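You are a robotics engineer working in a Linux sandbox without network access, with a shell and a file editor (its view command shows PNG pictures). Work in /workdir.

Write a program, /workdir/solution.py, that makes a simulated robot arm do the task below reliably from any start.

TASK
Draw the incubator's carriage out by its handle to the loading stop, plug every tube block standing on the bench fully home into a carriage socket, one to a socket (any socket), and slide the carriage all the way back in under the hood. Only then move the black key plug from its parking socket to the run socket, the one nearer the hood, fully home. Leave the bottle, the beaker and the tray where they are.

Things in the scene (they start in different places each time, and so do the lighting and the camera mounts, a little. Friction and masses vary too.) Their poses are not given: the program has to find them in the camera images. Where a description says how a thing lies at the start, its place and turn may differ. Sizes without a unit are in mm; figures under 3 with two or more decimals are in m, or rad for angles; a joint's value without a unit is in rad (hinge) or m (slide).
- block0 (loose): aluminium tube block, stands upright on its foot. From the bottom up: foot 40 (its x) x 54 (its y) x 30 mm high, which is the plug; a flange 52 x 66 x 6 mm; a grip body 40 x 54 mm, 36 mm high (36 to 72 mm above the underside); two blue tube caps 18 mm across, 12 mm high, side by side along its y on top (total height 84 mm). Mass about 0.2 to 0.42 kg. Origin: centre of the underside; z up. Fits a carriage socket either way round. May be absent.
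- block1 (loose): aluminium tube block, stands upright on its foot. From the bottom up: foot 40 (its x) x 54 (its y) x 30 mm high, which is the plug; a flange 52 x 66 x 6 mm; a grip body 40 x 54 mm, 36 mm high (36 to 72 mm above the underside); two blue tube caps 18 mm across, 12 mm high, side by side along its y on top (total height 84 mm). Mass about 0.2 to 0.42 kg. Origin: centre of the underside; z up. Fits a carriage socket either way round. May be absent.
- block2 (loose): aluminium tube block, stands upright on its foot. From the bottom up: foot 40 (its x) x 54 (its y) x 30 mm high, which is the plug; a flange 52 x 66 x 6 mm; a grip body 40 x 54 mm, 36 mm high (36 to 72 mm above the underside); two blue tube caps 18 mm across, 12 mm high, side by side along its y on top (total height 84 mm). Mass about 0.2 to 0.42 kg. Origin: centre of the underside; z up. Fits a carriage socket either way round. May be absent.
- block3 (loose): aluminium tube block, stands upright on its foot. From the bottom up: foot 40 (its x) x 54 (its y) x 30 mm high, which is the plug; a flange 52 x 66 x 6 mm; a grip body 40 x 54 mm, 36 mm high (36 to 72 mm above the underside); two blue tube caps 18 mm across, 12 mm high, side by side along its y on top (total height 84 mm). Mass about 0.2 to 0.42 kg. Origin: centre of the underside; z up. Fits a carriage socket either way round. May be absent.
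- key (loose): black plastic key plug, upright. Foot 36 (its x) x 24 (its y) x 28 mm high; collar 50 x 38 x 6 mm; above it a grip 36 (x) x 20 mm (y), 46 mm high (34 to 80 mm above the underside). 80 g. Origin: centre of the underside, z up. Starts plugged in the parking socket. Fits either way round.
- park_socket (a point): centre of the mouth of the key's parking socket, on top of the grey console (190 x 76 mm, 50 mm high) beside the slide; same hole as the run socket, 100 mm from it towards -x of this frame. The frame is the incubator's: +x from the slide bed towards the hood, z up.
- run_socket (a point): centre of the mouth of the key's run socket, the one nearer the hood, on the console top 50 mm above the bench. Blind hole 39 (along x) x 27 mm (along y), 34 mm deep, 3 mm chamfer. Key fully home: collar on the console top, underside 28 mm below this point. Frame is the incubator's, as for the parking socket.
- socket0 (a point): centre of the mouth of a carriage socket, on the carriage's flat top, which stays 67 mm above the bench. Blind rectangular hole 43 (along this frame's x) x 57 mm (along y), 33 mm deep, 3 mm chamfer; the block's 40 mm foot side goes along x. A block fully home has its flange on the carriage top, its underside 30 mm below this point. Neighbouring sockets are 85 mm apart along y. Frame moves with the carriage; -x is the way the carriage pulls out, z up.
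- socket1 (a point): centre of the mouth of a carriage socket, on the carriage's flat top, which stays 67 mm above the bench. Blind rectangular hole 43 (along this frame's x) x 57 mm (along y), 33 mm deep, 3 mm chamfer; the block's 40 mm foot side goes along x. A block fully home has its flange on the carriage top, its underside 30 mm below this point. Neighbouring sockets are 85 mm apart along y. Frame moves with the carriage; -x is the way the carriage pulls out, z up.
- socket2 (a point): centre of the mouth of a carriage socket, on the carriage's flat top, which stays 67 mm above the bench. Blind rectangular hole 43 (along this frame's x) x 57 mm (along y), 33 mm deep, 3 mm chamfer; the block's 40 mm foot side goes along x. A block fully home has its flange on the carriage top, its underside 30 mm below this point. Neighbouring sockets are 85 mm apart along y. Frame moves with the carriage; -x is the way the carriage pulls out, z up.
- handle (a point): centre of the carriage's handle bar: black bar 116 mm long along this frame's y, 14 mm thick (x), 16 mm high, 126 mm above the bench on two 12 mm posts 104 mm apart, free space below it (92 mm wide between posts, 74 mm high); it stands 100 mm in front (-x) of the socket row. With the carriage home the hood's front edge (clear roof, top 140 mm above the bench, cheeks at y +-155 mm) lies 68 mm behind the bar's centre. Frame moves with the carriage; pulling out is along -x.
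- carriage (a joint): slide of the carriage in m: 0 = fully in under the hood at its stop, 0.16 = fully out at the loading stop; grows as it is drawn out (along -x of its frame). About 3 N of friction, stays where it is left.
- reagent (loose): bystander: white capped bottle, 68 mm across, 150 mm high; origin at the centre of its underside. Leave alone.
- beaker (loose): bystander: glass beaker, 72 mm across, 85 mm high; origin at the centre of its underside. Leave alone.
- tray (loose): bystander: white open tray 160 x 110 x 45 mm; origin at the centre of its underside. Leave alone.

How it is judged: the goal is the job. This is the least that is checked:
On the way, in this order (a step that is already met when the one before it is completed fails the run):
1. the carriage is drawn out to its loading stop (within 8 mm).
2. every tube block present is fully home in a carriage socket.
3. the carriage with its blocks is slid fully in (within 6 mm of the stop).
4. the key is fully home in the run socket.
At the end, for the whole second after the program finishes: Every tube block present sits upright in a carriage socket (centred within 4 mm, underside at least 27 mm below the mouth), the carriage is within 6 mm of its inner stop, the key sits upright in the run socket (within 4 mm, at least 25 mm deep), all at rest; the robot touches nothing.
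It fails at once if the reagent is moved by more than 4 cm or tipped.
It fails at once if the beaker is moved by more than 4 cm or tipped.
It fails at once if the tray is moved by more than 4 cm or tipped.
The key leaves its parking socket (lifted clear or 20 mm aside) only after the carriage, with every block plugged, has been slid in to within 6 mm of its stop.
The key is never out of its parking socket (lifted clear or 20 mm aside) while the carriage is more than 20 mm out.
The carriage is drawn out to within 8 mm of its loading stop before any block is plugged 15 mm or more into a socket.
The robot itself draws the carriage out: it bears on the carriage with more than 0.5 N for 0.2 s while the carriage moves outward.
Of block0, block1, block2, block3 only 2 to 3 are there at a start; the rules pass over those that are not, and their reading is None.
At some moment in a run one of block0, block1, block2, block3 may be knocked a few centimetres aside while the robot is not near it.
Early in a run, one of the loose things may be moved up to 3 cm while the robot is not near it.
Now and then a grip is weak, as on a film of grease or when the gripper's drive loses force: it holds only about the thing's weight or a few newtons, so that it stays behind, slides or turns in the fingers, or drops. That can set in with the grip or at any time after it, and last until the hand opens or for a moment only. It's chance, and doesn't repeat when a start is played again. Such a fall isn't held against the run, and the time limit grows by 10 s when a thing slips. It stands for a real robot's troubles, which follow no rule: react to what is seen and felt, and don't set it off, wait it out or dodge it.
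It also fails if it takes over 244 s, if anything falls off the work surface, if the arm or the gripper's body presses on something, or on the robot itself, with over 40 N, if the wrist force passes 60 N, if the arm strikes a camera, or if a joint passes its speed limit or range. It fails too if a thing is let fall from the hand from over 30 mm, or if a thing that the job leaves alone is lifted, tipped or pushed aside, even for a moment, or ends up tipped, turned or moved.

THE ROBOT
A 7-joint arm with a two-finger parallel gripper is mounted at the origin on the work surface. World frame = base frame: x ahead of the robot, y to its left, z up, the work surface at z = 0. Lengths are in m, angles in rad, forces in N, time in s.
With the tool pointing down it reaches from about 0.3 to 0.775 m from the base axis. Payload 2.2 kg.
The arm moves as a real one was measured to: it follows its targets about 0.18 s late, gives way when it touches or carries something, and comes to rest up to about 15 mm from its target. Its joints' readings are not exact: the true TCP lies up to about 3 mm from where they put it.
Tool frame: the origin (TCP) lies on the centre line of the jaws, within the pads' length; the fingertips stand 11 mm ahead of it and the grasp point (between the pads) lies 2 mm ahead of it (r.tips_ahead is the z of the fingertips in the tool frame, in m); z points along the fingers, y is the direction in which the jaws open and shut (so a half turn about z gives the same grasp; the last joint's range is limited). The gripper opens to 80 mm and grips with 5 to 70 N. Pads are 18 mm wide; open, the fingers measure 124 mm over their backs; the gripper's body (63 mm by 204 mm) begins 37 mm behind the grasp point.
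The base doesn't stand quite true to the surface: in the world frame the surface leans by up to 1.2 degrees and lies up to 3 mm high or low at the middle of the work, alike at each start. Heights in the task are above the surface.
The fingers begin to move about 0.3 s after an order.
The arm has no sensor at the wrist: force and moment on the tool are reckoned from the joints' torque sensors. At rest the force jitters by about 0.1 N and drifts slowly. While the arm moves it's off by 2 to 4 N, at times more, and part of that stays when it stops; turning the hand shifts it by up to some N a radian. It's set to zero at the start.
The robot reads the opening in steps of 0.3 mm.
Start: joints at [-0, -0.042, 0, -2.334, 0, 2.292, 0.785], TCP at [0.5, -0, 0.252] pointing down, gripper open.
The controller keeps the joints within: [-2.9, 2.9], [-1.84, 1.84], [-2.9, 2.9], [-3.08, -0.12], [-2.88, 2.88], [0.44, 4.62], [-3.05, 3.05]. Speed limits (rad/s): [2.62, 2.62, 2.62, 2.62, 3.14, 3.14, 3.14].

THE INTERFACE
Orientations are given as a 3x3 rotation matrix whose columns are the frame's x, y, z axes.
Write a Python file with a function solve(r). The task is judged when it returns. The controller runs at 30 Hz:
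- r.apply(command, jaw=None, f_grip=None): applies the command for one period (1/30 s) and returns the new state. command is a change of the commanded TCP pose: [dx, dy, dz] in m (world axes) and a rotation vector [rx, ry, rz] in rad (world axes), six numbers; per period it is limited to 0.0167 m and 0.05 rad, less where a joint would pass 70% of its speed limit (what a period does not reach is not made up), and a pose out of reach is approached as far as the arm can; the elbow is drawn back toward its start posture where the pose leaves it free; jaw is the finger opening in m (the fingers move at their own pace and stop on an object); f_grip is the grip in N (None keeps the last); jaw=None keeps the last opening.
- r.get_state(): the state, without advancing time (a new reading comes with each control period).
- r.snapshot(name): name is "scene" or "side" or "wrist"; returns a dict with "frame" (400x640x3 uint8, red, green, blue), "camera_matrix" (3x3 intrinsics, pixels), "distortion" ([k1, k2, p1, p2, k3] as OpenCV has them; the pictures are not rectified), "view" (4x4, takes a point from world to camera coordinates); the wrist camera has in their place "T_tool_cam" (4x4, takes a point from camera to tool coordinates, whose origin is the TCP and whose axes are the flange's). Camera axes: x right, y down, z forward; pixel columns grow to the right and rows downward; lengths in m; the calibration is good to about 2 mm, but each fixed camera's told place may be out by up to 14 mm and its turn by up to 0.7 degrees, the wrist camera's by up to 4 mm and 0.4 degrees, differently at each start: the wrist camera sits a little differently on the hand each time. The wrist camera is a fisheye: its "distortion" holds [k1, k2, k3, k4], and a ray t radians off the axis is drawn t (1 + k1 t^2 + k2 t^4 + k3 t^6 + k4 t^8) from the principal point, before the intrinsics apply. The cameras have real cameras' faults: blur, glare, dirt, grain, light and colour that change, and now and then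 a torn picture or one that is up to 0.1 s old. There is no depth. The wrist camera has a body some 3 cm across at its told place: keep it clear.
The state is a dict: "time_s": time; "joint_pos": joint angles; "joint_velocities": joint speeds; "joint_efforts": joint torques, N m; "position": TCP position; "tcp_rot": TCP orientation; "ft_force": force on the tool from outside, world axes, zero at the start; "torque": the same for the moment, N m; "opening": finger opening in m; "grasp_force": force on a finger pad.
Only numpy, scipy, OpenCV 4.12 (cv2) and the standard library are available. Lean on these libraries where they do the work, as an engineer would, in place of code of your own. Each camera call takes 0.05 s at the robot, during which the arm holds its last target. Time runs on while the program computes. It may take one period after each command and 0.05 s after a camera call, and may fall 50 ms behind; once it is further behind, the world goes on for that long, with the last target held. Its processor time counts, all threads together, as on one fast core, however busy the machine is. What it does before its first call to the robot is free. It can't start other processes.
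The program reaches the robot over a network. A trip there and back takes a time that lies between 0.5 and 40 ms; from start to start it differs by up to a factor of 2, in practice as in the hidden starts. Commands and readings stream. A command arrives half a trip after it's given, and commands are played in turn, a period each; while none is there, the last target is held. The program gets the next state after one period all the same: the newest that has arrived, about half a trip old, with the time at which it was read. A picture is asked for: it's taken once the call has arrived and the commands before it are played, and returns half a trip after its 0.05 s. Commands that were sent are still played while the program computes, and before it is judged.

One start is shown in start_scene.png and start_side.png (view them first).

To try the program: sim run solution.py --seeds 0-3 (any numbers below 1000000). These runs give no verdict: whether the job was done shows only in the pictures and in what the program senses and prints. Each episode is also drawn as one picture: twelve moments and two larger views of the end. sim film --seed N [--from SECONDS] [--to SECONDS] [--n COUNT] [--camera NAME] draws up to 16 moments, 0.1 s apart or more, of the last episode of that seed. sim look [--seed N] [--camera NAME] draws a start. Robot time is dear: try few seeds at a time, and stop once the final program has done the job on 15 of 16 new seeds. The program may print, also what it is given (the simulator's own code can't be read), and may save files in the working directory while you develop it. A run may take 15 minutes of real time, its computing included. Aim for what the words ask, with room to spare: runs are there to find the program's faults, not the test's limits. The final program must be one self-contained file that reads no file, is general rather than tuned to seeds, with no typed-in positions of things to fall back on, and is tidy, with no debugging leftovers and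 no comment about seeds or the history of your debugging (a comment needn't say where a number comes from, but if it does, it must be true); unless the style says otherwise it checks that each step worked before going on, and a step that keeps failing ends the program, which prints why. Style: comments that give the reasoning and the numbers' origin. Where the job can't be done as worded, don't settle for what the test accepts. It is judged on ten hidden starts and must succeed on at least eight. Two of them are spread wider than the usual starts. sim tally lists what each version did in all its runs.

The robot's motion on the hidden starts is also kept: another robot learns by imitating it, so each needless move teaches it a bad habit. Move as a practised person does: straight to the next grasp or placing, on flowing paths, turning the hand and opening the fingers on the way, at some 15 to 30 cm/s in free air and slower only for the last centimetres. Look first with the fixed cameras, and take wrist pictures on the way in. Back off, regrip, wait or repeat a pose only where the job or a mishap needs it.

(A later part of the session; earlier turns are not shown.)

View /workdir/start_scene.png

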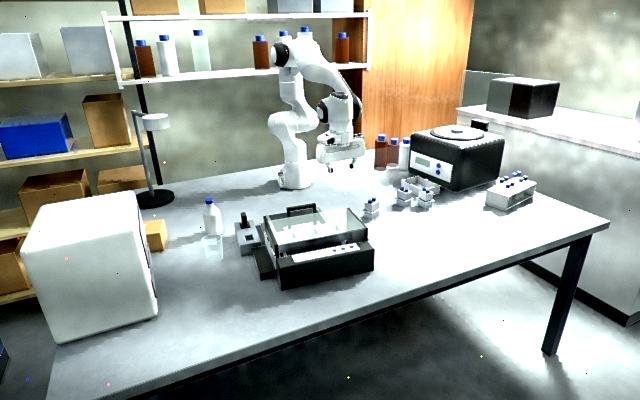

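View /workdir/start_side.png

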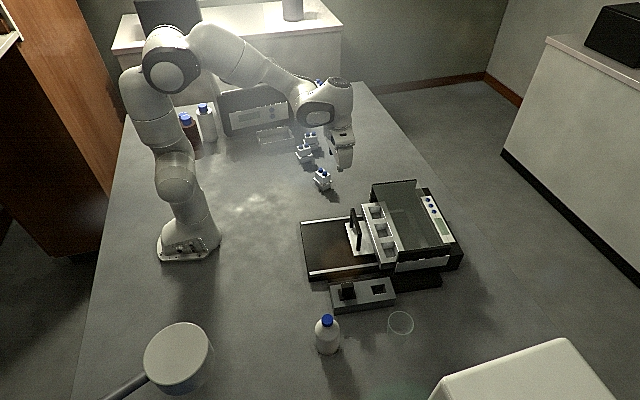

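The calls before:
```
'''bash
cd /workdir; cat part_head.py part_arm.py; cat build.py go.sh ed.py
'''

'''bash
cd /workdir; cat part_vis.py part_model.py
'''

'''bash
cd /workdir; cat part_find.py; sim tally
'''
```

```text
"""Load the incubator: draw the carriage out, plug the tube blocks in, shut it, move the key.

Seeing.  The incubator, the blocks and the key are found by fitting their edges to wrist
pictures.  One Kalman filter holds the incubator's pose, the carriage's slide and the error in
the wrist camera's mount.  A held thing and its socket are measured in the same picture, so the
errors of the mount and of the joint readings drop out where it matters.  The fixed cameras
help to find the incubator, tell where the bottle is, and point to blocks the wrist has missed.

Moving.  A motion is a sum of overlapping smooth strokes (up, across, down), and what a picture
on the way corrects is one more stroke, so the hand need not stop to look.
"""
import itertools
import time

import cv2
import numpy as np
from scipy.linalg import block_diag
from scipy.optimize import linear_sum_assignment
from scipy.spatial.transform import Rotation

cv2.setNumThreads(1)  # the time of all threads is counted, so more of them gain nothing
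DBG = {}  #DEV

MM = 1e-3
PERIOD = 1 / 30

# Places in the incubator's frame (see the shapes below).
STROKE = 0.16
HANDLE = np.array([-0.100, 0, 0.126])
SOCKET_Y = np.array([-0.085, 0, 0.085])
CARRIAGE_TOP, CONSOLE_TOP = 0.067, 0.050
RUN_X, PARK_X, CONSOLE_Y = -0.100, -0.200, -0.215
CAP_Y = 0.0135                  # a cap's centre lies a quarter of the block's length out

EDGE_STEP = 0.025               # least change of brightness per pixel, as a share, that is an edge
EDGE_NOISE = 1.5                # px; more than the scatter, as neighbouring pieces err alike
FOUND, SURE = 0.58, 0.68        # shares of a thing's edges found: clutter gives 0.3 to 0.5, the thing 0.75 up
ON_BENCH = [4 * MM, 4 * MM, 2 * MM, 0.004, 0.004, 0.05]  # doubt about a standing block's pose
FLOORS = (0, 0.026, 0.037, 0.052, 0.067)  # bench, bed, in a socket, half in, on the carriage
PICTURE_AGE, AGE_SPREAD = 0.06, 0.035  # s
DOWN = np.diag([1.0, -1, -1, 1])  # the tool pointing down, its x along the outer x


class Failure(Exception):
    """A step that cannot be made to work; it ends the program."""


class Slipped(Exception):
    """The fingers have closed further than the held thing would let them."""




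# ---------------------------------------------------------------- the arm

# The arm's links as (a, d, alpha) in modified Denavit-Hartenberg form.  They are those of a
# Franka arm and give the reported TCP from the reported joint angles to 0.1 mm.
LINKS = [(0, 0.333, 0), (0, 0, -np.pi / 2), (0, 0.316, np.pi / 2), (0.0825, 0, np.pi / 2),
         (-0.0825, 0.384, -np.pi / 2), (0, 0, np.pi / 2), (0.088, 0, np.pi / 2)]
# The arm hangs on its target by springs and dampers, in the joints and at the tool, and its
# joints have dry friction.  These values were fitted to logged free moves, which they predict
# to about 1 mm.
JOINT_SPRING, TOOL_SPRING = np.array([40, 30, 50, 25, 35, 25, 10]), np.repeat([335, 15.5], 3)
JOINT_DAMPER, TOOL_DAMPER = np.array([3.5, 5.2, 4.5, 4.8, 3.5, 3.0, 1.35]), np.repeat([34, 2.1], 3)
FRICTION = np.array([0.43, 0.95, 0.28, 1.4, 1.0, 0.46, 0.54])   # N m
TORQUE_BIAS = np.array([-0.2, -0.18, 0, 0, 0, 0, -0.16])        # N m
MASSES, ROTOR = (4.6, 2.5, 2.1), 0.06    # kg at the elbow, wrist and hand; kg m^2
ELBOW_RETURN = 0.3                       # 1/s at which the controller draws joint 3 back to zero
DEAD_TIME = 0.085                        # s
JOINT_SPEED = 0.65 * np.repeat([2.62, 3.14], (4, 3))   # the controller cuts at 0.7 of the limits
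SPEED, RISE_SPEED, TURN_SPEED = 0.31, 0.24, 1.3           # peaks, in m/s and rad/s
# In contact an error tells where the thing touched is, and fighting it would only build force.
FREE, RESTING, GUIDED = np.ones(6), np.array([1, 1, 0, 1, 1, 1]), np.zeros(6)


def arm_model(joints, tcp):
    """Jacobian of the tool, and the mass matrix."""
    T, frames = np.eye(4), []
    for (a, d, alpha), angle in zip(LINKS, joints):
        T = T @ frame((a, 0, 0), (alpha, 0, 0)) @ frame((0, 0, d), (0, 0, angle))
        frames.append(T)
    axes, origins = np.array(frames)[:, :3, 2], np.array(frames)[:, :3, 3]
    mass = ROTOR * np.eye(7)
    for m, at, moved_by in zip(MASSES, (origins[3], origins[4], (origins[6] + tcp) / 2), (3, 4, 7)):
        lever = np.cross(axes, at - origins) * (np.arange(7) < moved_by)[:, None]
        mass += m * lever @ lever.T
    return np.vstack([np.cross(axes, tcp - origins).T, axes.T]), mass


def tool_pose(v):
    """Pose from the coordinates that strokes are made in: x, y, z, two tilts, and the turn."""
    return frame(v[:3], (v[3], v[4], 0)) @ frame(rotvec=(0, 0, v[5])) @ DOWN


def tool_coordinates(T):
    axis = np.cross((0, 0, 1), -T[:3, 2])
    tilt = unit(axis) * np.arctan2(np.linalg.norm(axis), -T[2, 2])
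    turn = heading(frame(rotvec=-tilt) @ T)
    # Of the turns a full circle apart, take the one within the last joint's range.
    middle = np.arctan2(T[1, 3], T[0, 3]) + np.pi / 4
    return np.r_[T[:3, 3], tilt[:2], middle + (turn - middle + np.pi) % (2 * np.pi) - np.pi]


def last_joint(T):
    """About where the last joint stands at a pose with the tool pointing down."""
    return np.arctan2(T[1, 3], T[0, 3]) + np.pi / 4 - tool_coordinates(T)[5]


def ease(u):
    """Share of a minimum-jerk stroke done at the share u of its time."""
    u = np.clip(u, 0, 1)
    return u ** 3 * (10 - 15 * u + 6 * u * u)


def stroke_time(distance, peak_speed, least=0.0):
    """A minimum-jerk stroke peaks at 1.875 times its mean speed."""
    return max(least, 1.875 * distance / peak_speed)


class Arm:
    """Plays strokes, and leads the controller's target so that the arm follows them."""

    def __init__(self, robot):
        self.robot = robot
        self.state = robot.get_state()
        self.command = self.pose                 # the target that the controller has
        self.base = tool_coordinates(self.pose)  # where the finished strokes have led
        self.strokes = []                        # (change, start, duration)
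        self.clock = self.state["time_s"]
        self.track = [(self.clock, self.pose)]   # recent measured poses
        self.sliding = np.zeros(7)               # share of each joint's friction to push against
        self.trim = TORQUE_BIAS.copy()           # learned torque for all that the model lacks
        self.load = np.zeros(3)                  # force expected on the tool
        self.jaw, self.grip = None, None
        self.firm = FREE                         # in which directions errors are corrected
        self.least_opening = None                # below this the held thing has slipped
        self.stepped = time.process_time()

    @property
    def pose(self):
        T = np.eye(4)
        T[:3, :3], T[:3, 3] = self.state["tcp_rot"], self.state["position"]
        return T

    @property
    def force(self):
        return np.array(self.state["ft_force"])

    @property
    def goal(self):
        return self.base + sum(change for change, _, _ in self.strokes)

    @property
    def time_left(self):
        return max([0] + [start + duration - self.clock for _, start, duration in self.strokes])

    def reference(self, moment):
        return self.base + sum(change * ease((moment - start) / duration)
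                               for change, start, duration in self.strokes)

    @property
    def error(self):
        """From where the tool is to where it should be by now."""
        return between(self.pose, tool_pose(self.reference(self.state["time_s"] - DEAD_TIME)))

    def pose_at(self, moment):
        """Tool pose and velocity at a recent moment."""
        times = [t for t, _ in self.track]
        i = int(np.clip(np.searchsorted(times, moment), 1, len(times) - 1))
        (t0, A), (t1, B) = self.track[i - 1], self.track[i]
        velocity = between(A, B) / max(t1 - t0, 0.01)
        return shifted(A, velocity * (moment - t0)), velocity

    @property
    def speed(self):
        return np.linalg.norm(self.pose_at(self.state["time_s"])[1][:3])

    def stroke(self, change, duration, delay=0.0):
        change = np.r_[change, np.zeros(6 - len(change))]
        self.strokes.append((change, self.clock + max(delay, 0), duration))

    def steer(self, change, least=0.4):
        """A correction, as quick as its size allows; returns how long it takes."""
        duration = max(stroke_time(np.linalg.norm(change[:3]), 0.1, least),
                       stroke_time(np.abs(change[3:]).max(), 0.5))
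        self.stroke(change, duration)
        return duration

    def halt(self):
        """Drop the strokes, and come to rest in a short way."""
        here = self.reference(self.clock)
        velocity = (here - self.reference(self.clock - PERIOD)) / PERIOD
        # The second half of a stroke runs down from its peak speed to rest.
        change = velocity * 0.7 / 1.875
        self.base, self.strokes = here - change / 2, [(change, self.clock - 0.35, 0.7)]

    def yield_to_contact(self):
        """Aim at the pose that contact has left the hand in, which lets the force off."""
        self.base, self.strokes = tool_coordinates(self.pose), []
        self.sliding *= 0

    def read(self, state):
        if state["time_s"] > self.state["time_s"]:
            self.track = self.track[-20:] + [(state["time_s"], None)]
        self.state = state
        self.track[-1] = state["time_s"], self.pose
        self.stepped = time.process_time()

    def step(self):
        """One control period."""
        # The clock is the robot's, so the time that a picture takes is made up; a longer
        # stall only puts the strokes off.
        stall = max(self.state["time_s"] - self.clock - 0.1, 0)
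        self.clock = max(self.clock, self.state["time_s"])
        self.strokes = [(change, start + stall, duration) for change, start, duration in self.strokes]
        over = [s[1] + s[2] < self.clock - 0.2 for s in self.strokes]
        self.base = self.base + sum(s[0] for s in itertools.compress(self.strokes, over))
        self.strokes = [s for s, gone in zip(self.strokes, over) if not gone]
        self.clock += PERIOD

        J, mass = arm_model(self.state["joint_pos"], self.pose[:3, 3])
        before, target, after = (tool_pose(self.reference(self.clock + dt)) for dt in (-PERIOD, 0, PERIOD))
        to_joints = np.linalg.pinv(J, rcond=0.01)
        drift = (to_joints @ J - np.eye(7))[2] * 2 * ELBOW_RETURN * PERIOD * self.state["joint_pos"][2]
        came, goes = to_joints @ between(before, target) + drift, to_joints @ between(target, after) + drift
        error = np.clip(to_joints @ (self.error * self.firm), -0.02, 0.02)
        spring = np.diag(JOINT_SPRING) + J.T @ (TOOL_SPRING[:, None] * J)
        damper = np.diag(JOINT_DAMPER) + J.T @ (TOOL_DAMPER[:, None] * J)
        # Friction turns round within a milliradian of planned travel, and for a joint that
        # stands in the wrong place it is turned round by the error.
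        self.sliding = np.clip(self.sliding + goes / 0.0005 + 400 * PERIOD * error, -1, 1)
        self.trim = np.clip(self.trim + PERIOD * 2.2 * spring @ error, -3, 3)
        # A little less than the friction is made up for: more would make the arm hunt.
        torque = (mass @ (goes - came) / PERIOD ** 2 + damper @ (goes + came) / (2 * PERIOD)
                  + 0.85 * FRICTION * self.sliding + self.trim - J[:3].T @ self.load)
        lead = J @ (np.linalg.solve(spring, torque) + 0.5 * error)

        # Stay inside the controller's limits, or it would lose part of the step unseen.
        change = between(self.command, shifted(target, lead))
        change[:3] /= max(1, np.linalg.norm(change[:3]) / 0.0165)
        change[3:] /= max(1, np.linalg.norm(change[3:]) / 0.0495)
        change /= max(1, (np.abs(to_joints @ change) / (JOINT_SPEED * PERIOD)).max())
        self.command = shifted(self.command, change)
        self.read(self.robot.apply(change, jaw=self.jaw, f_grip=self.grip))
        LOG.append(dict(self.state, ref=self.reference(self.clock), exp=self.reference(self.state["time_s"] - DEAD_TIME), cmd=self.command, trim=self.trim/100, touch=not self.firm.any(), jaw=self.jaw))  #DEV
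        if self.least_opening is not None and self.state["opening"] < self.least_opening:
            self.least_opening = None
            raise Slipped

    def breathe(self):
        """Keep a motion going during a long computation."""
        if self.time_left and time.process_time() - self.stepped > PERIOD / 2:
            self.step()

    def run(self, seconds, until=lambda: False):
        """Play for a time; tells whether the condition ended it."""
        end = self.clock + seconds - PERIOD / 2
        while self.clock < end:
            if until():
                return True
            self.step()
        return until()

    def snapshot(self, name):
        shot = self.robot.snapshot(name)
        self.read(self.robot.get_state())
        return Picture(shot)
import os
R=lambda n:open(f'part_{n}.py').read()
src=R('head')+R('vis').replace('#MODEL\n',R('model'))+'\n\n'+R('find')+R('arm')+R('scene')+(R('job') if os.path.exists('part_job.py') else '')
open('solution.py','w').write(''.join(l for l in src.splitlines(True) if '#DEV' not in l))
open('dev.py','w').write(src+'''
import pickle,traceback
LOG=[];FITS=[];SNAPS=[];NSNAP=[0];NOW=[0];TXT=[]
np.set_printoptions(suppress=True,linewidth=220,precision=1)
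def say(s): TXT.append('%6.2f %s'%(NOW[0],s))
class Rec:
    def __init__(s,r): s.r=r;s.tips_ahead=r.tips_ahead
    def get_state(s): return s.r.get_state()
    def apply(s,*a,**k):
        st=s.r.apply(*a,**k);NOW[0]=st['time_s'];return st
    def snapshot(s,n):
        a=s.r.get_state();d=s.r.snapshot(n);SNAPS.append(dict(d,name=n,st=a,st2=s.r.get_state()));NSNAP[0]+=1;return d
_solve=globals().get('solve')
def solve(r):
    global print
    p=print
    def print(*a): say('PRINT '+' '.join(map(str,a)));p('%.1f'%NOW[0],*a)
    try: _solve(Rec(r))
    except Exception: print(traceback.format_exc())
    finally:
        k=int(SNAPS[0]['frame'].sum());p('KEY',k)
        pickle.dump((LOG,SNAPS,FITS,TXT),open(f'data/r_{k}.pkl','wb'))
''')
#!/bin/bash
cd /workdir; python3 build.py && sim run dev.py --seeds $1 > o.txt; python3 - <<'P'
import re,os
t=open('o.txt').read()
for b in re.split(r'(?=^seed \d+: )',t,flags=re.M):
    m=re.match(r'seed (\d+): ',b);k=re.search(r'KEY (\d+)',b)
    if m and k and os.path.exists(f'data/r_{k[1]}.pkl'): os.rename(f'data/r_{k[1]}.pkl',f'data/run_{m[1]}.pkl')
print('\n'.join(l for l in t.splitlines() if 'KEY ' not in l and 'printed:' not in l).replace(' (forces smoothed over 0.04 s; joint_speed as a share of its limit)',''))
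P
def sub(f,*pairs):
    f=f'part_{f}.py';s=open(f).read()
    for a,b in pairs:
        assert a in s,(f,a)
        s=s.replace(a,b)
    open(f,'w').write(s)
```

```text
# ---------------------------------------------------------------- geometry

def frame(position=(0, 0, 0), rotvec=(0, 0, 0)):
    """4x4 pose from a position and a rotation vector."""
    T = np.eye(4)
    T[:3, :3] = cv2.Rodrigues(np.array(rotvec, float))[0]
    T[:3, 3] = position
    return T


def moved(T, points):
    return np.asarray(points) @ T[:3, :3].T + T[:3, 3]


def shifted(T, step):
    """T with a six-vector (shift, turn about its own origin) added in the outer axes."""
    out = frame(T[:3, 3] + step[:3], step[3:])
    out[:3, :3] = out[:3, :3] @ T[:3, :3]
    return out


def between(A, B):
    """The six-vector that takes pose A to pose B."""
    turn = Rotation.from_matrix(B[:3, :3] @ A[:3, :3].T).as_rotvec()
    return np.r_[B[:3, 3] - A[:3, 3], turn]


def heading(T):
    return np.arctan2(T[1, 0], T[0, 0])


def unit(v):
    return v / np.maximum(np.linalg.norm(v, axis=-1, keepdims=True), 1e-12)


# ---------------------------------------------------------------- shapes

class Shape:
    """A thing as the cameras see it: short pieces of edge, and boxes that hide what is behind.

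    Each piece knows its two faces, so whether it is an outline, a crease or hidden follows
    from the viewpoint.  `shade` is +1 for a thing brighter than its background, -1 for a
    darker one, 0 when it may be either.  Sizes are given in mm and kept in m.
    """

    def __init__(self):
        self.edges = np.zeros((0, 16))
        self.boxes = np.zeros((0, 2, 3))

    def add(self, at, along, face, side, shade, solid, depth, blue=False):
        at = np.atleast_2d(at) * MM
        columns = [np.broadcast_to(v, at.shape) for v in (along, face, side)]
        flags = np.tile([shade, solid, depth * MM, blue], (len(at), 1))
        self.edges = np.vstack([self.edges, np.hstack([at, *columns, flags])])

    def line(self, a, b, face, side, shade=0, solid=False, depth=0, pitch=10):
        """`solid`: both faces look alike, so the edge counts whichever of them is in view.
        `depth`: height of the side face, for an edge that also shows as a crease."""
        a, b = np.array(a, float), np.array(b, float)
        n = max(1, int(np.linalg.norm(b - a) / pitch + 0.37))
        at = a + np.outer((np.arange(n) + 0.5) / n, b - a)
        self.add(at, unit(b - a), face, side, shade, solid, depth)

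    def rim(self, x, y, z, sides="xXyY", face=1, hole=False, **look):
        """Edges of a level rectangle; x and X name its low and high side."""
        for name in sides:
            high = int(name.isupper())
            out = (2 * high - 1) * (-1 if hole else 1)
            if name in "xX":
                self.line((x[high], y[0], z), (x[high], y[1], z), (0, 0, face), (out, 0, 0), **look)
            else:
                self.line((x[0], y[high], z), (x[1], y[high], z), (0, 0, face), (0, out, 0), **look)

    def uprights(self, x, y, z, **look):
        for i in (0, 1):
            for j in (0, 1):
                self.line((x[i], y[j], z[0]), (x[i], y[j], z[1]),
                          (2 * i - 1, 0, 0), (0, 2 * j - 1, 0), solid=True, **look)

    def box(self, x, y, z):
        self.boxes = np.concatenate([self.boxes, [np.array([x, y, z], float).T * MM]])

    def hides(self, eye, points):
        """Which points lie behind one of the boxes (slab test; all in the shape's frame)."""
        ray = (points - eye)[:, None, :] + 1e-9
        # The boxes are shrunk a little so that they do not hide their own edges.
        t0 = (self.boxes[:, 0] + 0.3 * MM - eye) / ray
        t1 = (self.boxes[:, 1] - 0.3 * MM - eye) / ray
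        enter, leave = np.minimum(t0, t1).max(2), np.maximum(t0, t1).min(2)
        return ((enter < leave) & (enter < 1) & (leave > 0)).any(1)


def span(width, centre=0):
    return centre - width / 2, centre + width / 2


#MODEL


# ---------------------------------------------------------------- pictures

class Picture:
    """One camera frame with its lens model."""

    def __init__(self, shot):
        self.K = np.array(shot["camera_matrix"], float)
        self.distortion = np.array(shot["distortion"], float)
        self.fisheye = "T_tool_cam" in shot
        # Told pose of the camera: in the tool frame for the wrist, else in the world.
        self.told = np.array(shot["T_tool_cam"]) if self.fisheye else np.linalg.inv(shot["view"])
        rgb = cv2.GaussianBlur(shot["frame"].astype(np.float32), (0, 0), 0.8)
        red, self.grey, blue = cv2.split(rgb)
        if self.fisheye:
            # This lens draws red 0.23 % larger than green and blue as much smaller (measured);
            # left so, every bright edge would have a blue fringe.
            height, width = red.shape
            red, blue = (cv2.warpAffine(plane, cv2.getRotationMatrix2D((width / 2, height / 2), 0, scale),
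                                        (width, height), borderMode=cv2.BORDER_REPLICATE)
                         for plane, scale in ((red, 0.9977), (blue, 1.0023)))
        # Most of the picture is grey bench, so its median colour gives the white balance.
        white = [float(np.median(plane[::8, ::8])) + 1 for plane in (red, self.grey, blue)]
        red, blue = red * (white[1] / white[0]), blue * (white[1] / white[2])
        self.blueness = (blue - np.maximum(red, self.grey)) / (blue + 25)

    def project(self, points):
        """Pixels of points in camera coordinates, and their derivatives by those points."""
        points = np.array(points, float).reshape(-1, 1, 3)
        points[..., 2] = np.maximum(points[..., 2], 1e-3)
        zero = np.zeros(3)
        if self.fisheye:
            uv, J = cv2.fisheye.projectPoints(points, zero, zero, self.K, self.distortion)
            return uv[:, 0], J[:, 11:14].reshape(-1, 2, 3)
        uv, J = cv2.projectPoints(points, zero, zero, self.K, self.distortion)
        return uv[:, 0], J[:, 3:6].reshape(-1, 2, 3)

    def inside(self, uv, margin=4):
        return ((uv > margin) & (uv < np.array(self.grey.shape[::-1]) - 1 - margin)).all(-1)

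    def rays(self, uv):
        lens = cv2.fisheye if self.fisheye else cv2
        flat = lens.undistortPoints(np.array(uv, float).reshape(-1, 1, 2), self.K, self.distortion)
        return unit(np.c_[flat[:, 0], np.ones(len(flat))])


def sample(image, uv):
    return cv2.remap(image, uv.astype(np.float32), None, cv2.INTER_LINEAR,
                     borderMode=cv2.BORDER_REPLICATE)


def visible_edges(pic, shape, T, screens):
    """The pieces of a shape at pose T (camera coordinates) that can be looked for, and the
    sign of the step expected across each, going outward."""
    e = shape.edges
    at, face, side = moved(T, e[:, :3]), e[:, 6:9] @ T[:3, :3].T, e[:, 9:12] @ T[:3, :3].T
    shade, solid, depth = e[:, 12:15].T
    view = unit(-at)
    front, flank = (face * view).sum(1), (side * view).sum(1)
    outline = ((front > 0) & (flank <= 0)) | ((front <= 0) & (flank > 0) & (solid > 0))
    # A crease counts only if its side face is some pixels wide; otherwise it could be
    # taken for that face's other edge.
    width = depth * flank / np.linalg.norm(at, axis=1) * pic.K[0, 0]
    crease = (front > 0) & (flank > 0) & (width > 4)
    keep = (outline | crease) & (view[:, 2] < -0.2) & pic.inside(pic.project(at)[0])
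    for screen, S in screens:
        back = np.linalg.inv(S)
        keep[keep] = ~screen.hides(back[:3, 3], moved(back, at[keep]))
    outward = np.where((front > 0)[:, None], side, face)
    return e[keep], outward[keep], np.where(outline, shade, 0)[keep]


def fit_edges(pic, shapes, place, prior, screens, breathe):
    """Fit the state behind `place` to the edges in a picture.

    place(x) gives the pose of each shape in camera coordinates for a change x of the state;
    `prior` is the covariance of x; `screens` are other (shape, pose) pairs that may hide them;
    `breathe` is called now and then to keep the arm moving.  Returns x, its covariance, and
    for each shape the number of pieces of edge looked for and found.
    """
    size = len(prior)
    x, root, trust = np.zeros(size), np.linalg.cholesky(prior), np.linalg.inv(prior)
    cov, counts = prior, np.zeros((len(shapes), 2), int)
    for coarse in (True, False):
        breathe()
        poses = place(x)
        nudged = [place(x + 1e-5 * d) for d in np.eye(size)]
        hiders = [*zip(shapes, poses), *screens]
        parts = []
        for k, (shape, T) in enumerate(zip(shapes, poses)):
            e, outward, sign = visible_edges(pic, shape, T, hiders)
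            slope = np.array([n[k] - T for n in nudged])[:, :3] / 1e-5
            motion = np.einsum("sij,nj->nis", slope, np.c_[e[:, :3], np.ones(len(e))])
            parts.append((moved(T, e[:, :3]), e[:, 3:6] @ T[:3, :3].T, outward, sign,
                          e[:, 15] > 0, motion, np.full(len(e), k)))
        at, along, outward, sign, blue, motion, owner = map(np.concatenate, zip(*parts))
        if len(at) < 8:
            return np.zeros(size), prior, counts * 0
        uv, lens = pic.project(at)
        tangent = unit(np.einsum("nij,nj->ni", lens, along))
        normal = tangent[:, ::-1] * (1, -1)
        normal *= np.where(np.einsum("ni,nij,nj->n", normal, lens, outward) < 0, -1, 1)[:, None]
        H = np.einsum("ni,nij,njs->ns", normal, lens, motion)

        # Strength of the step at each half pixel across each piece.
        reach = int(np.clip(3 * np.linalg.norm(H @ root, axis=1).max(), 6, 40)) if coarse else 6
        offsets = np.arange(-2 * reach, 2 * reach + 1) / 2
        across = uv[:, None] + offsets[:, None] * normal[:, None]
        profile = sum(sample(pic.grey, across + d * tangent[:, None]) for d in (-2, 0, 2)) / 3
        level = cv2.blur(profile, (13, 1)) + 25
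        if blue.any():
            profile[blue], level[blue] = sample(pic.blueness, across[blue]), 0.7
        step = -2 * np.gradient(profile, axis=1) / level
        step = np.where(sign[:, None] == 0, np.abs(step), np.maximum(step * sign[:, None], 0))
        step *= pic.inside(across, 1)
        rows = np.arange(len(at))

        # Coarse: draw states from the prior and close in on those whose edges all fall on
        # steps.  Single pieces would be fooled by the many parallel edges.
        change = np.zeros(size)
        if coarse:
            draw = np.random.default_rng(0)
            merit = np.tanh(step / (3 * EDGE_STEP)).astype(np.float32) * np.where(sign == 0, 0.5, 1)[:, None]
            gain = H @ root
            centre, spread = np.zeros(size), np.eye(size) * 1.3
            for _ in range(6):
                blur = np.clip(np.median(np.linalg.norm(gain @ spread, axis=1)) * 0.6, 1.5, 6)
                table = cv2.GaussianBlur(merit, (0, 1), blur) * np.sqrt(blur)
                tries = centre + draw.standard_normal((400, size)) @ spread.T
                index = np.clip(np.rint(2 * (tries @ gain.T + reach)).astype(int), 0, 4 * reach)
                score = table[rows, index].sum(1) - 0.5 * (tries ** 2).sum(1)
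                best = tries[np.argsort(score)[-30:]]
                centre = best[-10:].mean(0)
                spread = np.linalg.cholesky(np.cov(best.T) + 0.1 * spread @ spread.T)
            change = root @ centre

        # Fine: each piece takes its nearest step; reweighted least squares drops the strays.
        peak = (step >= np.roll(step, 1, 1)) & (step > np.roll(step, -1, 1))
        peak[:, [0, -1]] = False
        for window in (2.5, 2.0, 1.5, 1.2) if coarse else (1.5, 1.2, 1.0):
            near = np.exp(-0.5 * ((offsets - (H @ change)[:, None]) / window) ** 2)
            i = np.clip(np.argmax(peak * np.sqrt(step) * near, axis=1), 1, 4 * reach - 1)
            a, b, c = step[rows, i - 1], step[rows, i], step[rows, i + 1]
            seen = offsets[i] + np.clip(0.25 * (c - a) / np.maximum(2 * b - a - c, 1e-6), -0.25, 0.25)
            miss = seen - H @ change
            weight = np.minimum(b / (3 * EDGE_STEP), 1) * (b > EDGE_STEP / 2) * np.where(sign == 0, 0.5, 1)
            weight = weight / (1 + (2 * miss / window) ** 2) / EDGE_NOISE ** 2
            cov = np.linalg.inv(trust + H.T @ (weight[:, None] * H))
            change = cov @ (H.T @ (weight * seen) - trust @ x)
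        x = x + change
        found = (b > EDGE_STEP) & (np.abs(seen - H @ change) < 1.2)
        counts = np.array([[(owner == k).sum(), found[owner == k].sum()] for k in range(len(shapes))])
        DBG.update(uv=uv+normal*(H@change)[:,None],hit=uv+normal*seen[:,None],found=found,normal=normal,w=weight,at=at,owner=owner,poses=poses)  #DEV
    return x, cov, counts
# The incubator's frame has its origin on the bench under the middle socket with the carriage
# home.  Sizes that the task does not give (bed, rails, carriage plate, tongue, hood's length,
# console's place) were measured by fitting these shapes to wrist pictures from several sides.

def bed_shape():
    s = Shape()
    s.rim((-304, 0), span(248), 26, "x", shade=-1)
    s.box((-304, 150), span(248), (0, 26))
    for rail in ((104, 116), (-116, -104)):
        s.rim((-299, 90), rail, 32, "yY", shade=1, pitch=12)
    for cheek in (158, -158):
        s.box((-34, 200), span(18, cheek), (0, 141))
    x, y = span(190, -150), span(76, CONSOLE_Y / MM)
    s.rim(x, y, 50, depth=50)
    s.box(x, y, (0, 50))
    return s


def hood_shape():
    """The clear roof: in the way of the hand, but not of the cameras."""
    s = Shape()
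    s.box((-34, 200), span(330), (0, 141))
    return s


def carriage_shape():
    s = Shape()
    s.rim(span(90), span(270), 67, shade=1, depth=25)
    s.box(span(90), span(270), (36, 67))
    s.rim((-119, -45), span(149), 43.5, "xyY", shade=1, depth=8)
    s.box((-119, -45), span(149), (36, 43.5))
    s.box(span(14, -100), span(116), span(16, 126))
    for post in (-52, 52):
        s.box(span(13, -100), span(13, post), (43, 120))
    for y in SOCKET_Y / MM:
        s.rim(span(49), span(63, y), 67, hole=True, depth=50)
    return s


def key_socket_shape():
    s = Shape()
    s.rim(span(45), span(33), 28, hole=True, depth=50, pitch=6)
    return s


def bottle_shape():
    s = Shape()
    s.box(span(68), span(68), (0, 120))
    s.box(span(44), span(44), (120, 150))
    return s


def block_shape():
    s = Shape()
    for x, y, z in ((span(40), span(54), (0, 30)), (span(52), span(66), (30, 36)),
                    (span(40), span(54), (36, 72))):
        s.box(x, y, z)
    s.rim(span(40), span(54), 72, depth=36, pitch=5)
    s.uprights(span(40), span(54), (38, 72), pitch=6)
    s.rim(span(52), span(66), 36, depth=6, pitch=5)
    s.rim(span(52), span(66), 30, face=-1, solid=True, pitch=6)
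    s.rim(span(40), span(54), 0, face=-1, solid=True, pitch=5)
    s.uprights(span(40), span(54), (0, 28), pitch=6)
    angle = np.linspace(0, 2 * np.pi, 20, endpoint=False)
    out = np.c_[np.cos(angle), np.sin(angle), 0 * angle]
    along = np.cross((0, 0, 1), out)
    for y in (-CAP_Y / MM, CAP_Y / MM):
        # The top's outline in blue, and in grey the dark ring in which the cap sits.
        s.add(9 * out + (0, y, 84), along, (0, 0, 1), out, 1, False, 0, blue=True)
        s.add(10.8 * out + (0, y, 72), along, (0, 0, -1), out, -1, True, 0)
        s.box(span(15), span(15, y), (72, 84))
    return s


def key_shape():
    s = Shape()
    # The grip's edges are rounded, so its outline lies about 1 mm inside the given size.
    foot, collar, grip = (span(36), span(24)), (span(49.5), span(37.5)), (span(34.5), span(18.5))
    s.box(*foot, (0, 28))
    s.box(*collar, (28, 34))
    s.box(*grip, (34, 79))
    s.rim(*foot, 0, face=-1, solid=True, pitch=6)  # may be seen against a socket's darker hole
    s.rim(*collar, 28, face=-1, solid=True, shade=-1, pitch=4)
    s.rim(*collar, 34, shade=-1, pitch=4)
    s.rim(*grip, 79, shade=-1, pitch=4)
    s.uprights(*grip, (59, 79), shade=-1, pitch=4)  # lower down it is black on black
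    return s


def hand_shape(opening, seen=False):
    """Gripper in the tool frame.  A finger is 22 mm thick at its root (124 mm over the backs
    at 80 mm) and thinner at the tip.  As the wrist camera sees it, the body's rounded edge
    hides less than its box would, and the fingers get a margin for the mount's error."""
    s = Shape()
    margin = 3 if seen else 0
    s.box(span(63), span(204), (-120, -44 if seen else -35))
    for side in (1, -1):
        for thick, z in ((22, (-35, -15)), (17, (-15, 11 + margin))):
            y = sorted(side * (opening / MM / 2 + np.array([-margin / 2, thick + margin])))
            s.box(span(20 + 2 * margin), y, z)
    return s


def face_points(shape, levels):
    """Points over the low (0) or high (1) z faces of a shape's boxes, closer together than
    the handle is thick."""
    points = []
    for box in shape.boxes:
        x, y = (np.linspace(a, b, int((b - a) / 0.014) + 2) for a, b in box.T[:2])
        points += itertools.product(x, y, box[levels, 2])
    return np.array(points)


BED, HOOD, CARRIAGE, KEY_SOCKET = bed_shape(), hood_shape(), carriage_shape(), key_socket_shape()
BLOCK, KEY, BOTTLE = block_shape(), key_shape(), bottle_shape()
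BENCH = Shape()
BENCH.box(span(4000), span(4000), (-50, 0))
HALF_TURNS = [np.eye(4), frame(rotvec=(0, 0, np.pi))]  # blocks and key fit either way round
```

```text
def on_plane(eye, rays, plane, height):
    """Where rays from an eye (world) meet the level `height` of a frame, in that frame."""
    back = np.linalg.inv(plane)
    eye, rays = moved(back, eye), rays @ back[:3, :3].T
    return eye + rays * ((height - eye[2]) / np.minimum(rays[:, 2], -1e-3))[:, None]


def bed_guesses(views):
    """Likely poses of the incubator, best first, from (picture, camera pose, slack) views.

    Each picture is redrawn as a plan at rail height and searched, turn by turn, for the bed's
    open end: two bright rails on black, cut off by a dark front edge.  `slack` is how far out
    that camera's told pose may put things on the plan.
    """
    cell, n = 4 * MM, 300
    centre = np.array([0.5, 0.0])
    axis = (np.arange(n) - (n - 1) / 2) * cell
    grid = np.stack(np.meshgrid(axis + centre[0], axis + centre[1], [0.03]), -1).reshape(-1, 3)
    plans = []
    for pic, camera, slack in views:
        uv = pic.project(moved(np.linalg.inv(camera), grid))[0].reshape(n, n, 2)
        plans.append((np.log(sample(pic.grey, uv) + 15), pic.inside(uv).astype(np.float32), slack))
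    guesses = []
    for yaw in np.radians(np.arange(-60, 61, 2.5)):
        turn = cv2.getRotationMatrix2D(((n - 1) / 2, (n - 1) / 2), np.degrees(yaw), 1)
        total = 0
        for plan, valid, slack in plans:
            plan, valid = cv2.warpAffine(plan, turn, (n, n)), cv2.warpAffine(valid, turn, (n, n))
            # Rows are y and columns x; the score belongs to the middle of the front edge.
            ridge = plan - np.maximum(np.roll(plan, 2, 0), np.roll(plan, -2, 0))
            front = np.roll(plan, 1, 1) - np.roll(plan, -1, 1)
            rail = cv2.blur(np.tanh(4 * np.maximum(ridge, 0)) * valid, (35, 1), anchor=(0, 0))
            rail = np.maximum(rail, np.roll(rail, 1, 0))
            edge = cv2.blur(np.tanh(4 * front) * valid, (1, 49))
            score = np.minimum(np.roll(rail, 27, 0), np.roll(rail, -28, 0)) + 0.7 * edge
            total = total + cv2.dilate(score, np.ones((2 * int(slack / cell) + 1,) * 2, np.uint8)) \
                * (0.5 if slack else 1)
        _, best, _, (col, row) = cv2.minMaxLoc(total)
        T = frame((*centre, 0), (0, 0, yaw)) @ frame((axis[col] + 0.304, axis[row], 0))
        guesses.append((best, T))
    return [T for _, T in sorted(guesses, key=lambda g: -g[0])]


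def blue_patches(pic, least, window, thinnest=1):
    """Pixel lists of the patches that are bluer by `least` than the window around them."""
    blueness = cv2.morphologyEx(np.maximum(pic.blueness, 0), cv2.MORPH_TOPHAT,
                                np.ones((window, window), np.uint8))
    mask = (blueness > least).astype(np.uint8)
    mask = cv2.morphologyEx(mask, cv2.MORPH_OPEN, cv2.getStructuringElement(cv2.MORPH_ELLIPSE, (thinnest,) * 2))
    count, labels, stats, _ = cv2.connectedComponentsWithStats(mask)
    patches = []
    for k in range(1, count):
        left, top, width, height, area = stats[k]
        rows, cols = np.nonzero(labels[top:top + height, left:left + width] == k)
        if area >= 4 and blueness[rows + top, cols + left].max() > 1.4 * least:
            patches.append(np.c_[cols + left, rows + top])
    return patches


def cap_pairs(pic, camera, bench):
    """Rough poses of upright blocks in a wrist picture, from their pairs of blue caps."""
    groups = []
    for uv in blue_patches(pic, 0.09, 61, thinnest=5):  # thinner ones are colour fringes
        uv = uv[np.linspace(0, len(uv) - 1, 80).astype(int)]
        at = on_plane(camera[:3, 3], pic.rays(uv) @ camera[:3, :3].T, bench, 0.081)[:, :2]
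        # The two caps of a block are 27 mm apart; caps of different blocks 50 mm or more.
        mates = [g for g in groups if np.linalg.norm(g[0].mean(0) - at.mean(0)) < 0.038]
        if mates:
            mates[0].append(at)
        else:
            groups.append([at])
    poses = []
    for group in groups:
        at = np.vstack(group)
        spread, axes = np.linalg.eigh(np.cov(at.T))
        narrow, long = np.sqrt(np.maximum(spread, 0)) / MM
        # Two 18 mm discs 27 mm apart have standard deviations of 4.5 and 14 mm; a slanting
        # view smears them out.
        if 2.5 < narrow < 10 and 10 < long < 21:
            poses.append(bench @ frame((*at.mean(0), 0), (0, 0, np.arctan2(axes[1, 0], axes[0, 0]))))
    return poses


def search_edges(pic, shape, plane, candidates, radius, screens):
    """Rank candidate poses of a thing by its edges alone, each at its best level shift.

    `plane` is the candidates' frame in camera coordinates.  Every shift on a 2 mm grid is
    scored by the contrast across the edges that the thing would show.
    """
    if not candidates:
        return []
    level = cv2.blur(pic.grey, (9, 9)) + 25
    slopes = cv2.merge([cv2.Sobel(pic.grey, -1, i, 1 - i, scale=1 / 8) / level for i in (1, 0)])
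    axis = np.arange(-radius, radius + MM, 2 * MM)
    shifts = np.array([(x, y) for x in axis for y in axis if np.hypot(x, y) <= radius])
    results = []
    for T in candidates:
        e = visible_edges(pic, shape, plane @ T, [(shape, plane @ T), *screens])[0]
        e = e[e[:, 15] == 0]
        if len(e) < 30:
            continue
        e = e[::len(e) // 40 + 1]
        uv, lens = pic.project(moved(plane @ T, e[:, :3]))
        normal = unit(np.einsum("nij,nj->ni", lens, e[:, 3:6] @ (plane @ T)[:3, :3].T))[:, ::-1] * (1, -1)
        slope = sample(slopes, uv[:, None] + (lens @ plane[:3, :2] @ shifts.T).transpose(0, 2, 1))
        across = np.abs(slope[..., 0] * normal[:, :1] + slope[..., 1] * normal[:, 1:])
        along = np.abs(slope[..., 1] * normal[:, :1] - slope[..., 0] * normal[:, 1:])
        score = np.tanh(np.maximum(across - along, 0) / (2 * EDGE_STEP)).mean(0)
        results.append((score.max(), frame((*shifts[score.argmax()], 0)) @ T))
    return [T for _, T in sorted(results, key=lambda r: -r[0])]


def in_workspace(point):
    """The free bench within the arm's reach; lab gear with blue parts stands beyond it."""
    return 0.24 < np.hypot(point[0], point[1]) < 0.80 and point[0] > 0.1 and abs(point[1]) < 0.53
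version 1, probe1.py: 1 runs, on seeds 6; peak wrist force 1 N, highest fall 0 mm, largest shift of a thing to be left alone 0 mm
version 2, probe2.py: 24 runs, on seeds 0-23; peak wrist force 0 N, highest fall 0 mm, largest shift of a thing to be left alone 0 mm
version 3, dev.py: 1 runs, on seeds 2; peak wrist force 22 N, highest fall 2 mm, largest shift of a thing to be left alone 0 mm
version 4, dev.py: 1 runs, on seeds 2; peak wrist force 11 N, highest fall 0 mm, largest shift of a thing to be left alone 0 mm
version 5, dev.py: 6 runs, on seeds 3-8; peak wrist force 12 N, highest fall 0 mm, largest shift of a thing to be left alone 0 mm
version 6, dev.py: 6 runs, on seeds 4,9-13; peak wrist force 14 N, highest fall 1 mm, largest shift of a thing to be left alone 0 mm
version 7, dev.py: 6 runs, on seeds 14-19; peak wrist force 13 N, highest fall 0 mm, largest shift of a thing to be left alone 0 mm
The program as it stands hasn't run.
```

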